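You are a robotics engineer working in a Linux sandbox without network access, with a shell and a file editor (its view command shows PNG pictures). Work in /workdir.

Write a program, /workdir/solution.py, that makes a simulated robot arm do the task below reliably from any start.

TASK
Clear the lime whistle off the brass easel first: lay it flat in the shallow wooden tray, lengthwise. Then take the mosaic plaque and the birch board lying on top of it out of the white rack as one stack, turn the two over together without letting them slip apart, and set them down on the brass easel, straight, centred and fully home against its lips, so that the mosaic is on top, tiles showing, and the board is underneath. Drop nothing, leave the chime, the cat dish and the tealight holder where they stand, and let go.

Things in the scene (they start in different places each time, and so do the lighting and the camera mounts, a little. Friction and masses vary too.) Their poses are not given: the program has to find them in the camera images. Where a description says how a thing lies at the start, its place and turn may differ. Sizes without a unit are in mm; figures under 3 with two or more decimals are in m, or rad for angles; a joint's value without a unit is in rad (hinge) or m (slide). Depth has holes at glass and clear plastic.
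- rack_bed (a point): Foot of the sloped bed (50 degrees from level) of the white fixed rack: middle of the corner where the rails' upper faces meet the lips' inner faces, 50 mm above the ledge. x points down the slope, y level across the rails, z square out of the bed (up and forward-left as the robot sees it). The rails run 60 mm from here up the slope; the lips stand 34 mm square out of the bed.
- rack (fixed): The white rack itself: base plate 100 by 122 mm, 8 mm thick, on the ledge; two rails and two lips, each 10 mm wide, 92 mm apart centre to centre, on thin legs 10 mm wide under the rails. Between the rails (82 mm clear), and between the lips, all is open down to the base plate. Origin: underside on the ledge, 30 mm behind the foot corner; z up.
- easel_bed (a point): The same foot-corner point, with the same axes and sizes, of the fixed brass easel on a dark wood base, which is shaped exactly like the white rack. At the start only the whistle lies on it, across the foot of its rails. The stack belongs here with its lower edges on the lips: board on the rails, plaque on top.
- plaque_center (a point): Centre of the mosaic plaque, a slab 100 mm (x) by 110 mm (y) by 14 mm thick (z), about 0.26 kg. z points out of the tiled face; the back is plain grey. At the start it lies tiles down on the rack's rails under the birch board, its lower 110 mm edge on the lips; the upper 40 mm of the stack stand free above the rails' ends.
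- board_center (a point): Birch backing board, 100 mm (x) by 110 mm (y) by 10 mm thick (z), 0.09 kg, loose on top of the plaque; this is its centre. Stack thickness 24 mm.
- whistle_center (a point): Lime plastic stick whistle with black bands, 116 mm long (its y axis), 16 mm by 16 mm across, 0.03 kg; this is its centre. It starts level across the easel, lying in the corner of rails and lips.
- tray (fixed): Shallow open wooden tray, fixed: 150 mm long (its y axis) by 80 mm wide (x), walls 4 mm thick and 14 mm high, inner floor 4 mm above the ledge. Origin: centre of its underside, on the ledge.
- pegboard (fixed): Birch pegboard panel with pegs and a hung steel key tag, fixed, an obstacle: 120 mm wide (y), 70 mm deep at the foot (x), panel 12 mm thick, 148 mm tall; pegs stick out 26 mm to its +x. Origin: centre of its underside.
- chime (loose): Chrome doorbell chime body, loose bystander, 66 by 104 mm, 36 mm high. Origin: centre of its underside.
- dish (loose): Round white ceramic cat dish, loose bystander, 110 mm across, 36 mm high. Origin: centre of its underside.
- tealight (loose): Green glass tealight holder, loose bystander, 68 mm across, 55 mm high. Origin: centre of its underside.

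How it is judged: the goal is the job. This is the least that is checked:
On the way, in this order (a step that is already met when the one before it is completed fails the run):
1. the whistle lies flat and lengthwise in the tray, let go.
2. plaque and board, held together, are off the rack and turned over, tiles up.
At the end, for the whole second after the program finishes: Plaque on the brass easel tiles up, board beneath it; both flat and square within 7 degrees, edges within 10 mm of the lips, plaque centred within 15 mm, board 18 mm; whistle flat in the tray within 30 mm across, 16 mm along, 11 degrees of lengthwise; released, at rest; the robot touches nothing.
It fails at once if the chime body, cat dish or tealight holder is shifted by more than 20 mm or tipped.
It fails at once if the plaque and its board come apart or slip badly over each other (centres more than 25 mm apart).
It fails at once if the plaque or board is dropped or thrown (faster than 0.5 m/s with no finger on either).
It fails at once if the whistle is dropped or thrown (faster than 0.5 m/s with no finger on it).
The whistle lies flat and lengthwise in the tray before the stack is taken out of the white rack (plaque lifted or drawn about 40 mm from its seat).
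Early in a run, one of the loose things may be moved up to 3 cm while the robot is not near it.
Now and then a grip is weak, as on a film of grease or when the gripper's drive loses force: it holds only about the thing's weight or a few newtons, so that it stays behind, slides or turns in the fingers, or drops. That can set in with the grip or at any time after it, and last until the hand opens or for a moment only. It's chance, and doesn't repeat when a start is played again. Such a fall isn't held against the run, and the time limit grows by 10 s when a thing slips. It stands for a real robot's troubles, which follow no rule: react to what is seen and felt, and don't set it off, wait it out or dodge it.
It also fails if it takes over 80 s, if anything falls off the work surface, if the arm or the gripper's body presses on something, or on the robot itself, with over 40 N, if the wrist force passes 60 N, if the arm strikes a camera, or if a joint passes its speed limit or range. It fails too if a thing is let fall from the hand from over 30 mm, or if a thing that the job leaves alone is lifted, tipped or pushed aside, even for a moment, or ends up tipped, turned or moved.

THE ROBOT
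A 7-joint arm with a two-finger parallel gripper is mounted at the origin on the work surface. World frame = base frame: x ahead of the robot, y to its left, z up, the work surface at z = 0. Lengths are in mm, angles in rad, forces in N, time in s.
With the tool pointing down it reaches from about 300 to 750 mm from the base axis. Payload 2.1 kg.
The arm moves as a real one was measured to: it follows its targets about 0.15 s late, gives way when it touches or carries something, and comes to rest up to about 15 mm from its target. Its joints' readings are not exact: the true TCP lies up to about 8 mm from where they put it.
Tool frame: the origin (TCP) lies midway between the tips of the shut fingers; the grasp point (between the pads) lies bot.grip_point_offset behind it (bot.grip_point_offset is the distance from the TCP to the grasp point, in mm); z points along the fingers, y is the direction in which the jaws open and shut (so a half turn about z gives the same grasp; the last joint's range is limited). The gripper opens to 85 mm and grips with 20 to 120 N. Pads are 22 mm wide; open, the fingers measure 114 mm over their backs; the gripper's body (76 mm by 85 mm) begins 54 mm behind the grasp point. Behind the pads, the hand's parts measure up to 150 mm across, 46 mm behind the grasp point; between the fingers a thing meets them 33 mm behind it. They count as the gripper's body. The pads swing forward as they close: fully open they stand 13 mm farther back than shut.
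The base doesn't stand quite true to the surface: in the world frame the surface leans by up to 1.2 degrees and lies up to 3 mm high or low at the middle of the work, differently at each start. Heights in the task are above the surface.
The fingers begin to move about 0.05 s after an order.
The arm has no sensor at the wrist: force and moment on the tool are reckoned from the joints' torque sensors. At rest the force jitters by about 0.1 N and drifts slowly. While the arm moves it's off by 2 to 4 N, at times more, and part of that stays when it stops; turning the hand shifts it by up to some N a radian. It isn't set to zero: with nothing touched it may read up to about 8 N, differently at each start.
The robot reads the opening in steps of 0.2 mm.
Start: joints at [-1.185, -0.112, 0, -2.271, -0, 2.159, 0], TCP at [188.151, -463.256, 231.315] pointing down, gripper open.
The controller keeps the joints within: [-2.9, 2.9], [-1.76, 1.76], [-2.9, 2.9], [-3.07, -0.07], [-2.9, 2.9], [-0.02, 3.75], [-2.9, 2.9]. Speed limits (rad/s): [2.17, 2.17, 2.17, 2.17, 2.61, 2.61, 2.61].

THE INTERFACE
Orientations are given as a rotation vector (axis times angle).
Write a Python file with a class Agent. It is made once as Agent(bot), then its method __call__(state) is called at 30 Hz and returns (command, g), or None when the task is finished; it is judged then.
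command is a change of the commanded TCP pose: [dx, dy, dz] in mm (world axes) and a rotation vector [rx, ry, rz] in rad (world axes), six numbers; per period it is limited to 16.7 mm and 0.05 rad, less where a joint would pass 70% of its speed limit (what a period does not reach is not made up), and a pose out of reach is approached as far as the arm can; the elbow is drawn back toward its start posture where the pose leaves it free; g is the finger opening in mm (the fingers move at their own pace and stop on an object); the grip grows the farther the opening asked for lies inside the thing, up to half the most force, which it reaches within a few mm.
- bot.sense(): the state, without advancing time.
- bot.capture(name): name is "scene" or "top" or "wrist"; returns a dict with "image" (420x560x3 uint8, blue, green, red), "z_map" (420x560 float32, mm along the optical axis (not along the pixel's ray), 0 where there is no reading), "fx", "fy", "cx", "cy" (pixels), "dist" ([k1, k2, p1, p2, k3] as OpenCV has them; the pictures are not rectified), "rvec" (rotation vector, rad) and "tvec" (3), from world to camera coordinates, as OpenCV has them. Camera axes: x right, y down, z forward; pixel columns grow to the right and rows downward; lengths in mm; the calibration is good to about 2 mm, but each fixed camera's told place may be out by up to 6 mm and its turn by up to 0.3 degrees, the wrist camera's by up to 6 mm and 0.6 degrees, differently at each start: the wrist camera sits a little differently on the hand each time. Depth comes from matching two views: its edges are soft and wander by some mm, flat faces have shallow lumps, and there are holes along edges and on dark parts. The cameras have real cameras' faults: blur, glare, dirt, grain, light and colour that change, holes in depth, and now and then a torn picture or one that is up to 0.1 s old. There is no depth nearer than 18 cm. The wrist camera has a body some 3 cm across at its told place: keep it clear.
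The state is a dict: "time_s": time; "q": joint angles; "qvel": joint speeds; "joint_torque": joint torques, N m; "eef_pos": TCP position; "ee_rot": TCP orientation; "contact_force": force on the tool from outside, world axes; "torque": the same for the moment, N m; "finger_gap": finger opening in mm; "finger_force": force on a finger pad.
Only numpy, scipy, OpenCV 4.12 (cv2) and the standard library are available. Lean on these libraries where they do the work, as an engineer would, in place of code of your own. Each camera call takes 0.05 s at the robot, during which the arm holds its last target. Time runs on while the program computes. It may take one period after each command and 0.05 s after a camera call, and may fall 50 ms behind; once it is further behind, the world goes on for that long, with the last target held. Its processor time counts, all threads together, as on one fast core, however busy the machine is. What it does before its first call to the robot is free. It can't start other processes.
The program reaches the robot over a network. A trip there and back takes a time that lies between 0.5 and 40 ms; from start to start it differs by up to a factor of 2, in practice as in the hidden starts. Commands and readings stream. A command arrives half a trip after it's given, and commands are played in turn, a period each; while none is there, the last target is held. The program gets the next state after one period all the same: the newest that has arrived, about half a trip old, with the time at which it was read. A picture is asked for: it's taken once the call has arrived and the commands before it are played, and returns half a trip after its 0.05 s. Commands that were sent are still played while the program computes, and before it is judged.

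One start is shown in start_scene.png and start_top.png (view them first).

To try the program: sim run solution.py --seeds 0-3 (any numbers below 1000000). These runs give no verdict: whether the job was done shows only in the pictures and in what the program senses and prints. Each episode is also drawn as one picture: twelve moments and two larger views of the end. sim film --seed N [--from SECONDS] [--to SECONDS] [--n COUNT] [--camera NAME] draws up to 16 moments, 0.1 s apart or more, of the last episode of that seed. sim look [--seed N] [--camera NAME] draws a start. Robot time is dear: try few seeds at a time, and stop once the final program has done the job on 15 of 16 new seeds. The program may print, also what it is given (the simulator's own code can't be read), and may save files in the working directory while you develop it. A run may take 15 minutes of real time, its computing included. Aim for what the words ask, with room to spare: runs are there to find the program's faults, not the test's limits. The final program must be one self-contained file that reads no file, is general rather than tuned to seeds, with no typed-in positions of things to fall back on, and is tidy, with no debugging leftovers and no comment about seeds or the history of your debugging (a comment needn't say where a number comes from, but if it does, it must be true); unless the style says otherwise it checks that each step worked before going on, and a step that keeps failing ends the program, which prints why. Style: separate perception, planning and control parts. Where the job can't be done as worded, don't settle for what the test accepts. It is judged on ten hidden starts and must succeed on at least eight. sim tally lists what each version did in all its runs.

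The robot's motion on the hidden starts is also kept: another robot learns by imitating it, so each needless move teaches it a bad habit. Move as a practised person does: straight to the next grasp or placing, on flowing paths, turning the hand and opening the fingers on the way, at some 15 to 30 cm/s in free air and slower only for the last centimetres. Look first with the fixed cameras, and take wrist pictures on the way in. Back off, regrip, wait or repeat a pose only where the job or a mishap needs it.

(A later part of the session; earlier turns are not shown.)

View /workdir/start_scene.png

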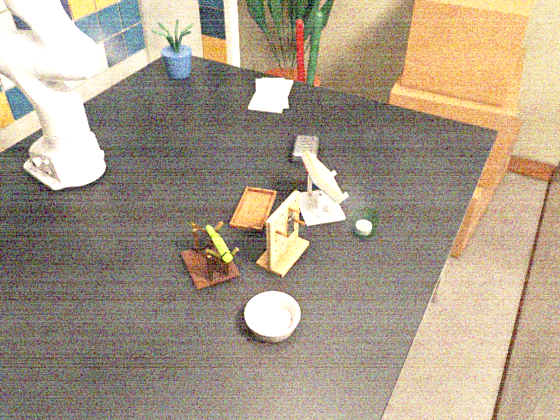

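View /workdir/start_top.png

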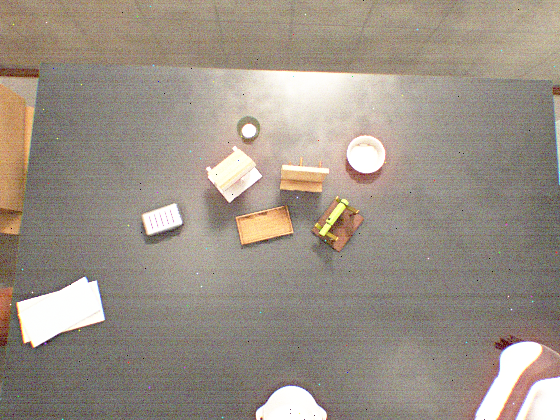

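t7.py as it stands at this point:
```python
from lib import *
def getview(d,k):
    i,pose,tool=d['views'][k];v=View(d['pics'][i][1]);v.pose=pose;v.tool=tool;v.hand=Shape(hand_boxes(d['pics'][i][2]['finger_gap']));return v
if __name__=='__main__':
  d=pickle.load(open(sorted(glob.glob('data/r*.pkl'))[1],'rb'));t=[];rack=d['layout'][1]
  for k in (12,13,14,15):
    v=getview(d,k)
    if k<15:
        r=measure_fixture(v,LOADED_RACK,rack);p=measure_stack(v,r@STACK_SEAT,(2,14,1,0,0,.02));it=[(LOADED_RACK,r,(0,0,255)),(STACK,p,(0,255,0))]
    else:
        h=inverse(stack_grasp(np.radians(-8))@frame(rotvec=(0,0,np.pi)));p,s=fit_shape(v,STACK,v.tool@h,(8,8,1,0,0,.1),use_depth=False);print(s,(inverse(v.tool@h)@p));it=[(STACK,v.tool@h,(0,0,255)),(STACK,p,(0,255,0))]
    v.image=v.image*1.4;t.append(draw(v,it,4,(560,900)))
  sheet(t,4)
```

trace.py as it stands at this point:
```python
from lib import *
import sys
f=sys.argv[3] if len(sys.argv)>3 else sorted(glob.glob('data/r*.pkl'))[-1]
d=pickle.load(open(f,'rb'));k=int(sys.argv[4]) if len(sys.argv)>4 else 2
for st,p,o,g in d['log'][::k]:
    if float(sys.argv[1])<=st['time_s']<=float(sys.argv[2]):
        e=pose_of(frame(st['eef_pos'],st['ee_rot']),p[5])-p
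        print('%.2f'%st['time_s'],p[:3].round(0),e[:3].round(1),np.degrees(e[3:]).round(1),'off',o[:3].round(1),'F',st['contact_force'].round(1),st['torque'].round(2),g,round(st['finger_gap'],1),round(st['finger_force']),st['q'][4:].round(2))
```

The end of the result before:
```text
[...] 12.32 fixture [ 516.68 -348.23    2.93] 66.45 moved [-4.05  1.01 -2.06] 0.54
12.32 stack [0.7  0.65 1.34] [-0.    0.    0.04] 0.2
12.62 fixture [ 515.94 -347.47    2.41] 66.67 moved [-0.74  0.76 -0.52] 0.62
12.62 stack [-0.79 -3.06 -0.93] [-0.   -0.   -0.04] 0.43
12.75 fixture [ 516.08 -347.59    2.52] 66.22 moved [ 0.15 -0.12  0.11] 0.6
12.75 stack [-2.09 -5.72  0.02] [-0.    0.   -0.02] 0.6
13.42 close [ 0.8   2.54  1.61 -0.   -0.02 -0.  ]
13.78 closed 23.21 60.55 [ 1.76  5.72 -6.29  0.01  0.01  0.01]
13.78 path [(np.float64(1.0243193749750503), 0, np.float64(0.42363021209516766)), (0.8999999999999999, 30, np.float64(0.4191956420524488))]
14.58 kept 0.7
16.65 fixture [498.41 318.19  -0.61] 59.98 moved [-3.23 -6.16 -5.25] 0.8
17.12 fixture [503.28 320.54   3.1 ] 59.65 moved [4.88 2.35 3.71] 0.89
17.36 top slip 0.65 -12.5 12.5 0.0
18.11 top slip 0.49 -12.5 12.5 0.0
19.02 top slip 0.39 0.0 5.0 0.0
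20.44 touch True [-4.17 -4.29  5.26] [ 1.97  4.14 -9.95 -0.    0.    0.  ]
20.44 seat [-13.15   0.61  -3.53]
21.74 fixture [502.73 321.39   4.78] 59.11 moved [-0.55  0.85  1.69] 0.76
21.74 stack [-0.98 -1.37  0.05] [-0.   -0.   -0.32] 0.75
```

```bash
cd /workdir; cat > t9.py <<'E'
from t7 import *
import sys
F=sorted(glob.glob('data/r*.pkl'))[-3:];t=[]
for f in F:
    d=pickle.load(open(f,'rb'))
    for n,c,s in d['pics'][5:]:
        if n=='top':
            v=View(c);u,w=v.project(np.array(s['eef_pos'])).astype(int);x=np.clip(u-70,0,420);y=np.clip(w-90,0,280)
            dp=cv2.applyColorMap(np.clip((1230-c['z_map'])*.7,0,255).astype('uint8'),cv2.COLORMAP_TURBO)*(c['z_map']>0)[...,None]
            t.append(np.vstack([cv2.resize(a[y:y+140,x:x+140],None,fx=3,fy=3) for a in (c['image'],dp)]))
sheet(t,5,'pics/b.png')
d=pickle.load(open(F[-1],'rb'));t=[]
for k in (6,7,8,9):
    v=getview(d,k);r=measure_fixture(v,LOADED_RACK,d['layout'][1]);p,s=fit_shape(v,STACK,r@STACK_SEAT,(1.5,12,.5,0,0,.005))
    v.image=v.image*1.4;t.append(draw(v,[(LOADED_RACK,r,(0,0,255)),(STACK,p,(0,255,0))],4,(560,800)))
sheet(t,4)
E
python3 t9.py;F=$(ls data/r*.pkl|tail -1); python3 trace.py 11.7 14.5 $F 2|cut -c1-190;python3 trace.py 8 10 $F 2|cut -c1-190
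```

View /workdir/pics/a.png

View /workdir/pics/b.png

```text
fixture [ 520.74 -349.24    5.04] 67.017 moved [ 4.65 -1.65  2.52] 0.778
fixture [ 516.66 -348.26    2.88] 66.412 moved [ 0.58 -0.66  0.36] 0.537
fixture [ 515.93 -347.48    2.41] 66.679 moved [-0.15  0.12 -0.11] 0.626
fixture [ 516.09 -347.6     2.52] 66.198 moved [ 0.01 -0.01 -0.  ] 0.592
11.71 [ 502. -279.  149.] [-0.5 51.8 -4.6] [-3.6  1.9 14.9] off [6.6 9.9 0.6] F [-4.  -1.4 -2.8] [-0.77  0.39  0.17] 56.0 56.0 0 [0.71 2.29 1.73]
11.78 [ 501. -294.  151.] [ 0.6 51.7 -5.5] [-3.6  2.  14.9] off [7.1 9.3 0.3] F [-4.8 -1.  -3.2] [-0.83  0.41  0.2 ] 56.0 56.0 0 [0.72 2.25 1.78]
11.84 [ 498. -323.  157.] [ 2.9 66.3 -8.9] [-4.6  2.8 19.4] off [ 7.5  8.3 -0.1] F [-4.2 -2.3 -1.9] [-0.89  0.47  0.29] 56.0 56.0 0 [0.74 2.21 1.83]
11.98 [ 497. -338.  159.] [ 2.5 49.8 -7.4] [-3.4  2.  14.2] off [ 7.6  8.  -0.2] F [-4.8 -2.9 -1.9] [-1.09  0.51  0.15] 56.0 56.0 0 [0.76 2.12 1.93]
12.05 [ 498. -353.  163.] [ 1.5 55.1 -9.8] [-3.4  2.  14.9] off [ 7.7  8.  -0.3] F [-4.8 -1.3 -2. ] [-1.02  0.57  0.29] 56.0 56.0 0 [0.77 2.09 1.97]
12.12 [ 499. -368.  166.] [  0.3  61.6 -12.1] [-3.3  1.8 13.9] off [ 7.6  7.6 -0.2] F [-3.9  1.9 -3.2] [-0.87  0.49  0.28] 56.0 56.0 0 [0.78 2.06 2.02]
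12.18 [ 501. -381.  169.] [ -1.2  61.6 -11.1] [-2.9  1.4 11.2] off [ 7.2  6.4 -0.3] F [-3.6  3.7 -3.7] [-0.59  0.31  0.36] 56.0 56.0 0 [0.79 2.02 2.08]
12.25 [ 503. -388.  170.] [-3.3 50.4 -6.4] [-2.6  1.   8.3] off [ 7.   5.  -0.5] F [-4.3  0.6 -2.3] [-0.99  0.53  0.32] 56.0 56.0 0 [0.79 1.97 2.15]
12.32 [ 505. -389.  164.] [-6.3 31.   4.2] [-2.3  0.7  6.6] off [ 7.8  4.6 -1.6] F [-4.6 -1.4 -2. ] [-1.2   0.45  0.23] 56.0 56.0 0 [0.79 1.92 2.2 ]
12.45 [ 507. -386.  160.] [-8.   0.1 10.5] [-1.   0.5  2.4] off [ 8.4  5.1 -1.9] F [-5.7 -2.1 -0. ] [-1.24  0.57  0.22] 56.0 56.0 0 [0.79 1.84 2.27]
12.52 [ 508. -382.  155.] [-7.5 -8.  11.2] [-0.4  0.6  1.3] off [ 8.7  5.5 -1.5] F [-6.  -1.3  1.2] [-1.1   0.63  0.32] 56.0 56.0 0 [0.79 1.83 2.29]
12.58 [ 511. -376.  146.] [ -6.9 -12.8  12.2] [0.1 0.9 0.5] off [ 8.7  5.6 -0.5] F [-4.8 -0.8 -0.5] [-1.16  0.55  0.27] 56.0 56.0 0 [0.79 1.83 2.31]
12.72 [ 515. -368.  136.] [ -5.  -10.6   8.9] [1.2 1.8 0.6] off [8.2 4.3 2.8] F [-5.5 -1.1 -1.5] [-1.17  0.51  0.45] 56.0 56.0 0 [0.79 1.83 2.32]
12.85 [ 518. -362.  127.] [ -2.  -10.4   8.8] [1.2 2.1 1. ] off [7.1 3.5 5.2] F [-4.6 -0.6 -0.8] [-1.15  0.45  0.36] 56.0 56.0 0 [0.79 1.86 2.32]
12.92 [ 519. -358.  122.] [ -1.8 -11.5  10.8] [1.3 2.1 1.1] off [6.5 3.5 5.9] F [-4.2 -0.7 -1.7] [-1.15  0.42  0.36] 56.0 56.0 0 [0.79 1.87 2.32]
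12.98 [ 521. -355.  117.] [ -2.3 -12.5  11.8] [1.3 2.1 1.4] off [6.1 3.6 6.5] F [-3.8 -1.8 -0.9] [-1.15  0.45  0.37] 56.0 56.0 0 [0.79 1.89 2.31]
13.05 [ 522. -353.  113.] [ -2.6 -12.8  10.7] [1.2 2.1 1.3] off [5.8 4.  7.1] F [-4.6 -1.  -0.4] [-1.11  0.5   0.37] 56.0 56.0 0 [0.79 1.91 2.31]
13.12 [ 523. -351.  110.] [ -2.8 -12.    7.8] [0.9 2.  1.1] off [5.6 4.5 7.8] F [-4.5 -1.2 -1.4] [-1.15  0.49  0.39] 56.0 56.0 0 [0.79 1.93 2.31]
13.18 [ 524. -349.  109.] [ -2.8 -10.2   4.1] [0.6 2.  0.8] off [5.6 5.  8.6] F [-5.2 -1.2 -1.6] [-1.15  0.53  0.44] 56.0 56.0 0 [0.79 1.95 2.31]
13.25 [ 524. -349.  108.] [-2.4 -7.6  0.8] [0.4 1.9 0.6] off [5.7 5.4 9.4] F [-4.1  0.2 -1.2] [-1.09  0.55  0.32] 56.0 56.0 0 [0.79 1.97 2.31]
13.32 [ 524. -348.  107.] [-1.7 -5.  -1.3] [0.2 1.7 0.4] off [ 5.8  5.6 10.1] F [-4.3  0.1 -1.4] [-1.08  0.54  0.36] 56.0 56.0 0 [0.79 1.99 2.31]
13.38 [ 524. -348.  107.] [-1.  -3.1 -1.8] [0.1 1.4 0.3] off [ 5.8  5.8 10.5] F [-4.1 -0.6 -1.3] [-1.08  0.53  0.38] 56.0 56.0 0 [0.79 2.   2.31]
13.45 [ 524. -348.  107.] [-0.7 -2.2 -1.1] [-0.   1.2  0.2] off [ 5.8  5.9 10.7] F [-4.  -0.5 -1.2] [-1.07  0.53  0.34] 4.0 56.0 0 [0.79 2.01 2.31]
13.52 [ 524. -348.  107.] [-0.7 -2.   0.3] [-0.1  0.8  0.1] off [ 5.9  6.1 10.5] F [-3.9  0.1 -1.5] [-1.11  0.51  0.3 ] 4.0 52.5 0 [0.79 2.01 2.31]
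13.58 [ 524. -348.  107.] [-0.9 -2.6  1.7] [-0.2  0.5 -0.1] off [ 6.   6.3 10.1] F [-4.8 -1.8 -1.7] [-1.43  0.62  0.22] 4.0 42.8 1 [0.79 2.02 2.31]
13.65 [ 524. -348.  107.] [-1.7 -4.4  2.5] [-0.4  0.1 -0.3] off [6.1 6.8 9.5] F [-4.9 -2.  -2.2] [-1.59  0.69  0.22] 4.0 32.8 1 [0.79 2.02 2.31]
13.72 [ 524. -348.  107.] [-1.4 -6.2  5.6] [-0.4 -0.4 -0.6] off [6.3 7.5 8.6] F [-3.6  0.2 -7.1] [-2.35  0.76  0.42] 4.0 23.4 50 [0.79 2.03 2.31]
13.78 [ 524. -348.  107.] [-1.8 -5.7  6.3] [-0.4 -0.7 -0.7] off [6.8 9.1 6.8] F [-5.3 -0.6 -5.3] [-1.83  0.94  0.36] 4.0 23.2 61 [0.79 2.03 2.31]
13.92 [ 524. -349.  108.] [-1.7 -5.5  5.1] [-0.3 -0.9 -0.9] off [7.  9.9 6.1] F [-7.5 -4.2  0.9] [-1.6   1.16  0.56] 4.0 23.2 62 [0.79 2.03 2.31]
13.98 [ 524. -349.  110.] [-1.5 -4.7  3.3] [-0.3 -1.  -0.9] off [ 7.3 10.6  5.4] F [-7.4 -4.9  1.5] [-1.66  1.06  0.44] 4.0 23.2 62 [0.79 2.03 2.31]
14.05 [ 523. -351.  114.] [-0.6 -2.8 -0.5] [-0.3 -1.  -0.8] off [ 7.5 11.3  4.7] F [-7.4 -6.7  2.8] [-1.87  1.09  0.37] 4.0 23.2 62 [0.79 2.04 2.31]
14.12 [ 522. -354.  119.] [ 0.6  0.1 -6. ] [-0.2 -0.9 -0.6] off [ 7.7 11.9  4. ] F [-6.8 -7.7  0.5] [-2.52  1.03  0.16] 4.0 23.2 62 [0.78 2.04 2.31]
14.18 [ 520. -357.  127.] [  2.2   4.1 -12.5] [-0.2 -0.8 -0.3] off [ 7.9 12.3  3.5] F [-7.1 -7.1  0.3] [-2.36  1.2   0.18] 4.0 23.2 62 [0.78 2.04 2.31]
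14.25 [ 519. -360.  135.] [  4.5   8.5 -19.1] [-0.1 -0.7  0.1] off [ 7.8 12.3  3.3] F [-6.1 -3.5 -3.3] [-2.08  1.09  0.32] 4.0 23.2 61 [0.77 2.04 2.31]
14.32 [ 517. -363.  144.] [  7.3  13.3 -26.8] [ 0.  -0.6  0.3] off [ 7.3 11.6  3.6] F [-5.4 -0.6 -7. ] [-1.83  0.88  0.39] 4.0 23.2 60 [0.77 2.04 2.32]
14.38 [ 516. -366.  156.] [  9.7  17.2 -35.9] [ 0.1 -0.5  0.3] off [ 6.5 10.4  4.4] F [-5.4  0.4 -8.4] [-1.79  0.86  0.47] 4.0 23.2 60 [0.76 2.03 2.32]
14.45 [ 514. -367.  170.] [ 11.1  17.3 -44.1] [ 0.1 -0.4 -0.2] off [5.6 8.9 5.6] F [-5.   1.6 -9.1] [-1.82  0.86  0.4 ] 4.0 23.2 60 [0.75 2.03 2.33]
8.04 [532.  88.  32.] [-4.1  6.5 18.7] [-0.   0.4 -0.1] off [4.2 7.7 3.9] F [ 0.6 -2.5  0.3] [-0.09 -0.07  0.01] 4.0 16.7 58 [-0.03  2.56  1.28]
8.11 [532.  88.  27.] [-2.9  6.9 18.1] [ 0.   0.3 -0.1] off [4.5 6.8 4.1] F [ 0.8 -1.9  0.3] [-0.07 -0.09  0.03] 4.0 16.7 58 [-0.03  2.57  1.28]
8.18 [532.  88.  24.] [-2.2  7.2 16.6] [ 0.1  0.2 -0. ] off [4.7 5.8 4. ] F [ 1.3 -1.4  0.6] [-0.06 -0.09  0.07] 4.0 16.7 58 [-0.03  2.59  1.28]
8.24 [532.  88.  21.] [-1.9  7.1 14.2] [ 0.1  0.2 -0. ] off [4.9 4.8 3.8] F [ 0.2 -0.8 -0.2] [ 0.02 -0.04 -0.  ] 4.0 16.7 58 [-0.03  2.6   1.28]
8.31 [532.  88.  19.] [-1.5  6.5 11.8] [ 0.1  0.1 -0.1] off [5.1 4.  3.5] F [ 0.1 -2.  -0.1] [-0.02 -0.02 -0.01] 4.0 16.7 58 [-0.03  2.61  1.28]
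8.38 [532.  88.  17.] [-0.9  5.6  9.9] [ 0.1  0.1 -0.2] off [5.2 3.3 3.3] F [-0.1 -2.2  0.2] [-0.08 -0.02 -0.03] 4.0 16.7 58 [-0.03  2.62  1.28]
8.44 [532.  88.  15.] [-0.   4.7  8.7] [ 0.1  0.  -0.3] off [5.2 2.7 3.2] F [-0.2 -1.5 -0.9] [ 0.02 -0.01 -0.03] 4.0 16.7 58 [-0.03  2.63  1.28]
8.51 [532.  88.  13.] [0.9 4.  8.3] [ 0.1 -0.1 -0.3] off [5.  2.2 3.2] F [-0.2 -1.7 -0.1] [-0.03 -0.04 -0.04] 4.0 16.7 58 [-0.03  2.63  1.28]
8.57 [532.  88.  11.] [1.7 3.6 8.5] [ 0.1 -0.1 -0.4] off [4.7 1.7 3.2] F [-0.3 -1.9 -0.3] [-0.02 -0.03 -0.04] 4.0 16.7 58 [-0.03  2.64  1.28]
8.64 [532.  88.  10.] [2.4 3.4 9. ] [ 0.1 -0.2 -0.4] off [4.4 1.3 3.2] F [-0.6 -1.5  0. ] [-0.02 -0.02 -0.07] 4.0 16.7 58 [-0.03  2.64  1.28]
8.71 [532.  88.   8.] [2.8 3.2 9.6] [ 0.1 -0.3 -0.4] off [4.  0.9 3.2] F [-0.4 -1.8  0.1] [-0.04 -0.02 -0.06] 4.0 16.7 58 [-0.03  2.64  1.28]
8.78 [532.  88.   6.] [ 3.1  3.  10.2] [ 0.1 -0.3 -0.5] off [3.5 0.5 3.2] F [-0.3 -1.2 -0.2] [-0.01 -0.01 -0.04] 4.0 16.7 58 [-0.03  2.65  1.28]
8.84 [532.  88.   5.] [ 3.3  2.9 10.8] [ 0.1 -0.3 -0.5] off [3.1 0.1 3.2] F [-0.3 -1.5  0.5] [-0.05 -0.02 -0.05] 4.0 16.7 58 [-0.03  2.65  1.28]
8.91 [532.  88.   3.] [ 3.5  2.7 11.3] [ 0.1 -0.4 -0.5] off [ 2.6 -0.2  3.2] F [-0.5 -1.7  0.5] [-0.07 -0.02 -0.07] 4.0 16.7 58 [-0.03  2.65  1.28]
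8.97 [532.  88.   1.] [ 3.5  2.4 11.6] [ 0.1 -0.3 -0.5] off [ 2.1 -0.5  3.2] F [-0.5 -1.1 -0. ] [-0.   -0.01 -0.05] 4.0 16.7 58 [-0.03  2.65  1.28]
9.04 [532.  88.  -1.] [ 3.2  2.2 11.7] [ 0.1 -0.3 -0.5] off [ 1.7 -0.8  3.2] F [ 0.2 -1.6 -0.4] [ 0.01 -0.01 -0.01] 4.0 16.7 58 [-0.03  2.66  1.28]
9.11 [532.  88.  -2.] [ 2.9  2.  11.7] [ 0.1 -0.3 -0.6] off [ 1.3 -1.1  3.2] F [-2.6 -2.  12.2] [0.14 0.9  0.01] 4.0 16.7 59 [-0.03  2.66  1.28]
9.18 [533.  89.   1.] [2.4 1.5 8.9] [ 0.1 -0.2 -0.4] off [ 0.9 -1.3  3.2] F [-0.5 -2.   4.7] [0.11 0.31 0.  ] 32.0 16.7 59 [-0.03  2.66  1.28]
9.24 [534.  90.   6.] [0.8 0.5 2.8] [ 0.  -0.1 -0.1] off [ 0.5 -1.6  3.2] F [ 0.5 -2.   1. ] [-0.02 -0.06  0.02] 32.0 20.4 0 [-0.03  2.66  1.28]
9.31 [535.  90.   9.] [-0.6 -0.4 -1.4] [ 0.   0.1 -0.1] off [ 0.2 -1.8  3.2] F [3.4 0.7 3.5] [ 0.6  -0.98 -0.  ] 32.0 30.1 3 [-0.03  2.66  1.28]
9.38 [535.  90.  10.] [ 0.1 -0.3 -1.8] [ 0.2  0.1 -0.5] off [-0.1 -1.9  1.7] F [-0.  -2.   0.5] [-0.   -0.05 -0.02] 32.0 32.0 0 [-0.03  2.66  1.28]
9.44 [535.  90.  12.] [ 0.6 -0.4 -3.4] [ 0.3  0.1 -0.7] off [-0.3 -1.9  1.2] F [-0.1 -2.  -0.2] [-0.02  0.   -0.02] 32.0 32.0 0 [-0.02  2.66  1.28]
9.51 [535.  90.  16.] [ 0.9 -0.5 -7.5] [ 0.3  0.  -0.8] off [-0.5 -1.9  1.3] F [ 0.1 -2.1 -0.2] [-0.   -0.01 -0.01] 32.0 32.0 0 [-0.02  2.66  1.28]
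9.57 [535.  90.  22.] [  0.6  -0.5 -13.9] [ 0.3  0.1 -0.8] off [-0.6 -1.8  1.6] F [ 0.5 -1.7  0. ] [ 0.01 -0.05  0.01] 32.0 32.0 0 [-0.02  2.66  1.28]
9.64 [535.  90.  30.] [ -0.1  -0.7 -21.8] [ 0.3  0.2 -0.8] off [-0.5 -1.7  2.2] F [ 0.6 -1.7 -0.5] [ 0.01 -0.03  0.01] 32.0 32.0 0 [-0.02  2.66  1.28]
9.71 [535.  90.  39.] [ -0.9  -0.8 -29. ] [ 0.2  0.4 -0.7] off [-0.4 -1.6  3.2] F [ 0.7 -1.2 -1.4] [ 0.03 -0.01  0.06] 32.0 32.0 0 [-0.02  2.65  1.28]
9.78 [535.  90.  47.] [ -0.8  -0.8 -33.5] [ 0.2  0.5 -0.4] off [-0.2 -1.4  4.4] F [-1.  -1.9 -2.1] [ 0.04  0.03 -0.09] 32.0 32.0 0 [-0.02  2.64  1.27]
9.84 [535.  89.  55.] [  0.    0.  -34.7] [0.2 0.5 0.4] off [-0.2 -1.4  5.6] F [-0.1 -2.  -2.8] [ 0.14  0.01 -0.03] 32.0 32.0 0 [-0.02  2.63  1.26]
9.91 [535.  88.  64.] [  1.2   2.  -33.4] [0.  0.4 1.4] off [-0.4 -1.3  6.4] F [-0.7 -1.5 -2.5] [ 0.19  0.02 -0.08] 32.0 32.0 0 [-0.02  2.61  1.26]
9.97 [534.  84.  72.] [  2.5   5.4 -30.3] [-0.2  0.5  2.6] off [-0.7 -1.3  6.7] F [ 0.  -2.  -2.8] [ 0.21 -0.   -0.03] 32.0 32.0 0 [-0.02  2.58  1.26]
```

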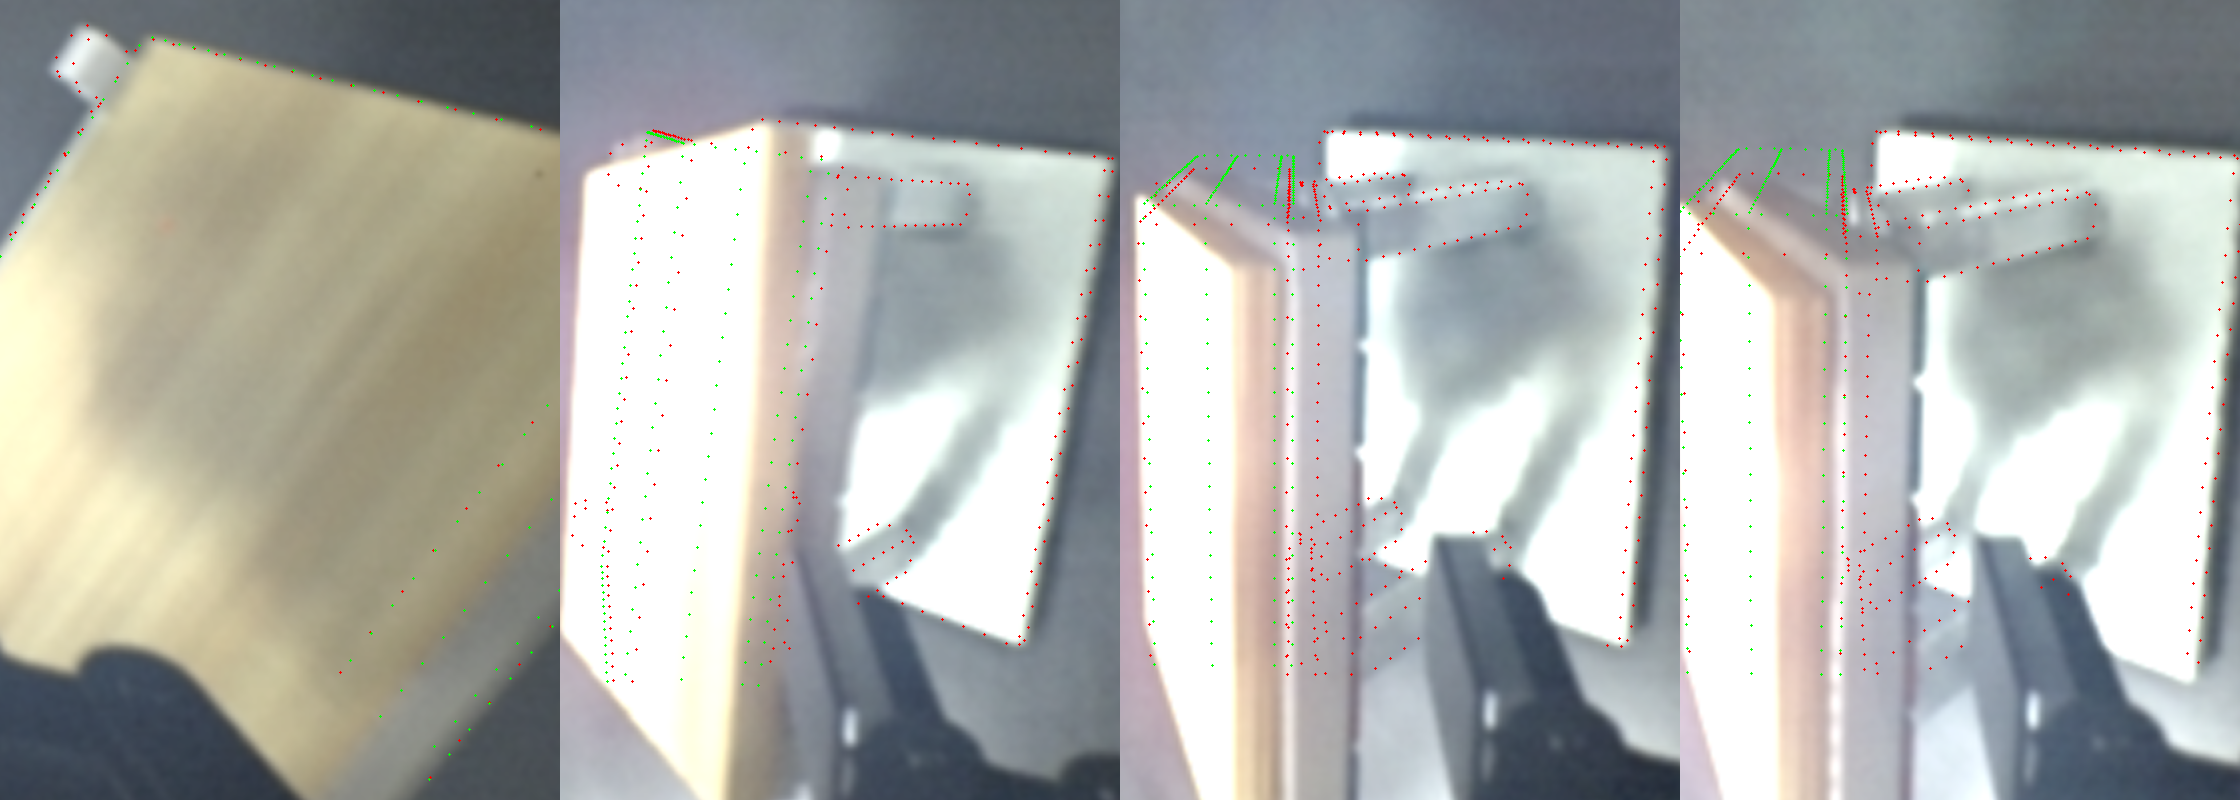

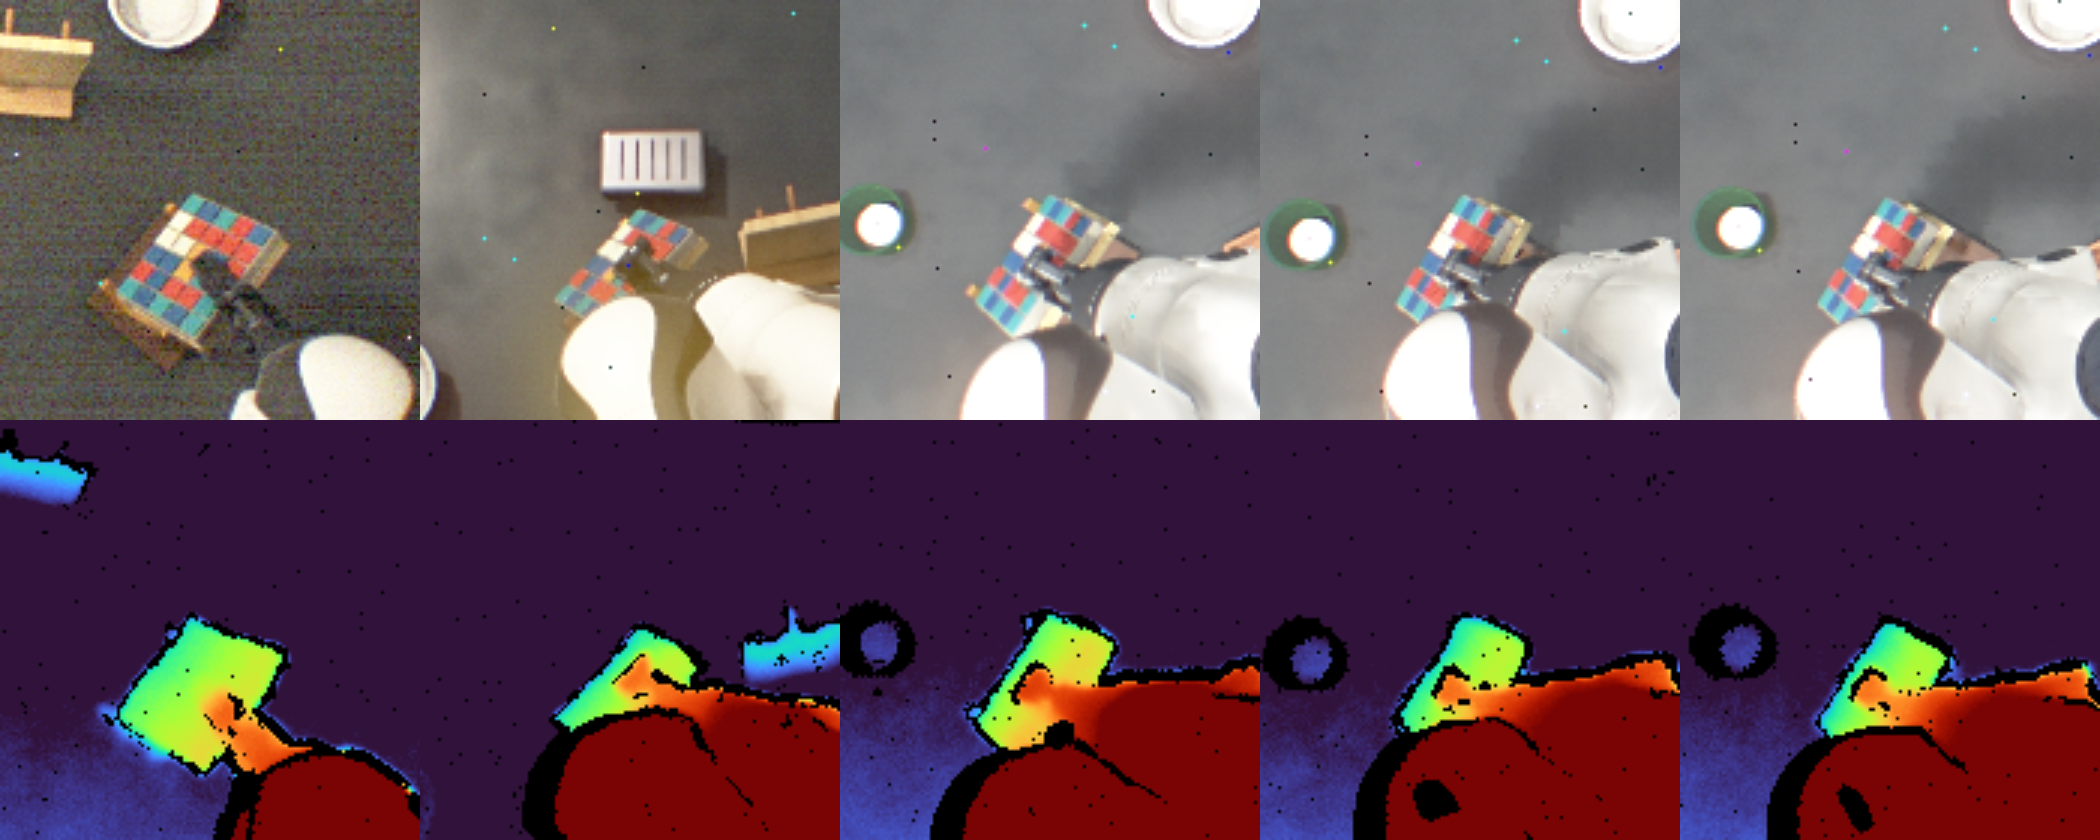

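```bash
cd /workdir; cat > t9.py <<'E'
from t7 import *
F=sorted(glob.glob('data/r*.pkl'))[-3:];t=[]
d=pickle.load(open(F[1],'rb'));t=[]
for k in (3,4,5,6):
    v=getview(d,k);r=measure_fixture(v,TRAY,d['layout'][2]);s=v.silhouettes('wood');s.image=cv2.cvtColor(np.clip(s.image*2+20,0,255),cv2.COLOR_GRAY2BGR)
    t+=[draw(x,[(TRAY,r if r is not None else d['layout'][2],(0,0,255))],3,(560,700)) for x in(v,s)]
sheet(t,4)
E
python3 t9.py
```

View /workdir/pics/a.png

```text
fixture [442.06   7.46  -5.54] 24.768 moved [ 4.27 -3.64 -3.66] 1.0
fixture [437.56  10.98  -2.26] 25.187 moved [-0.23 -0.12 -0.38] 0.621
fixture [437.92  11.06  -6.05] 25.364 moved [ 0.14 -0.04 -4.17] 0.0
fixture [437.92  11.06  -5.99] 25.365 moved [ 0.13 -0.04 -4.11] 0.0
```

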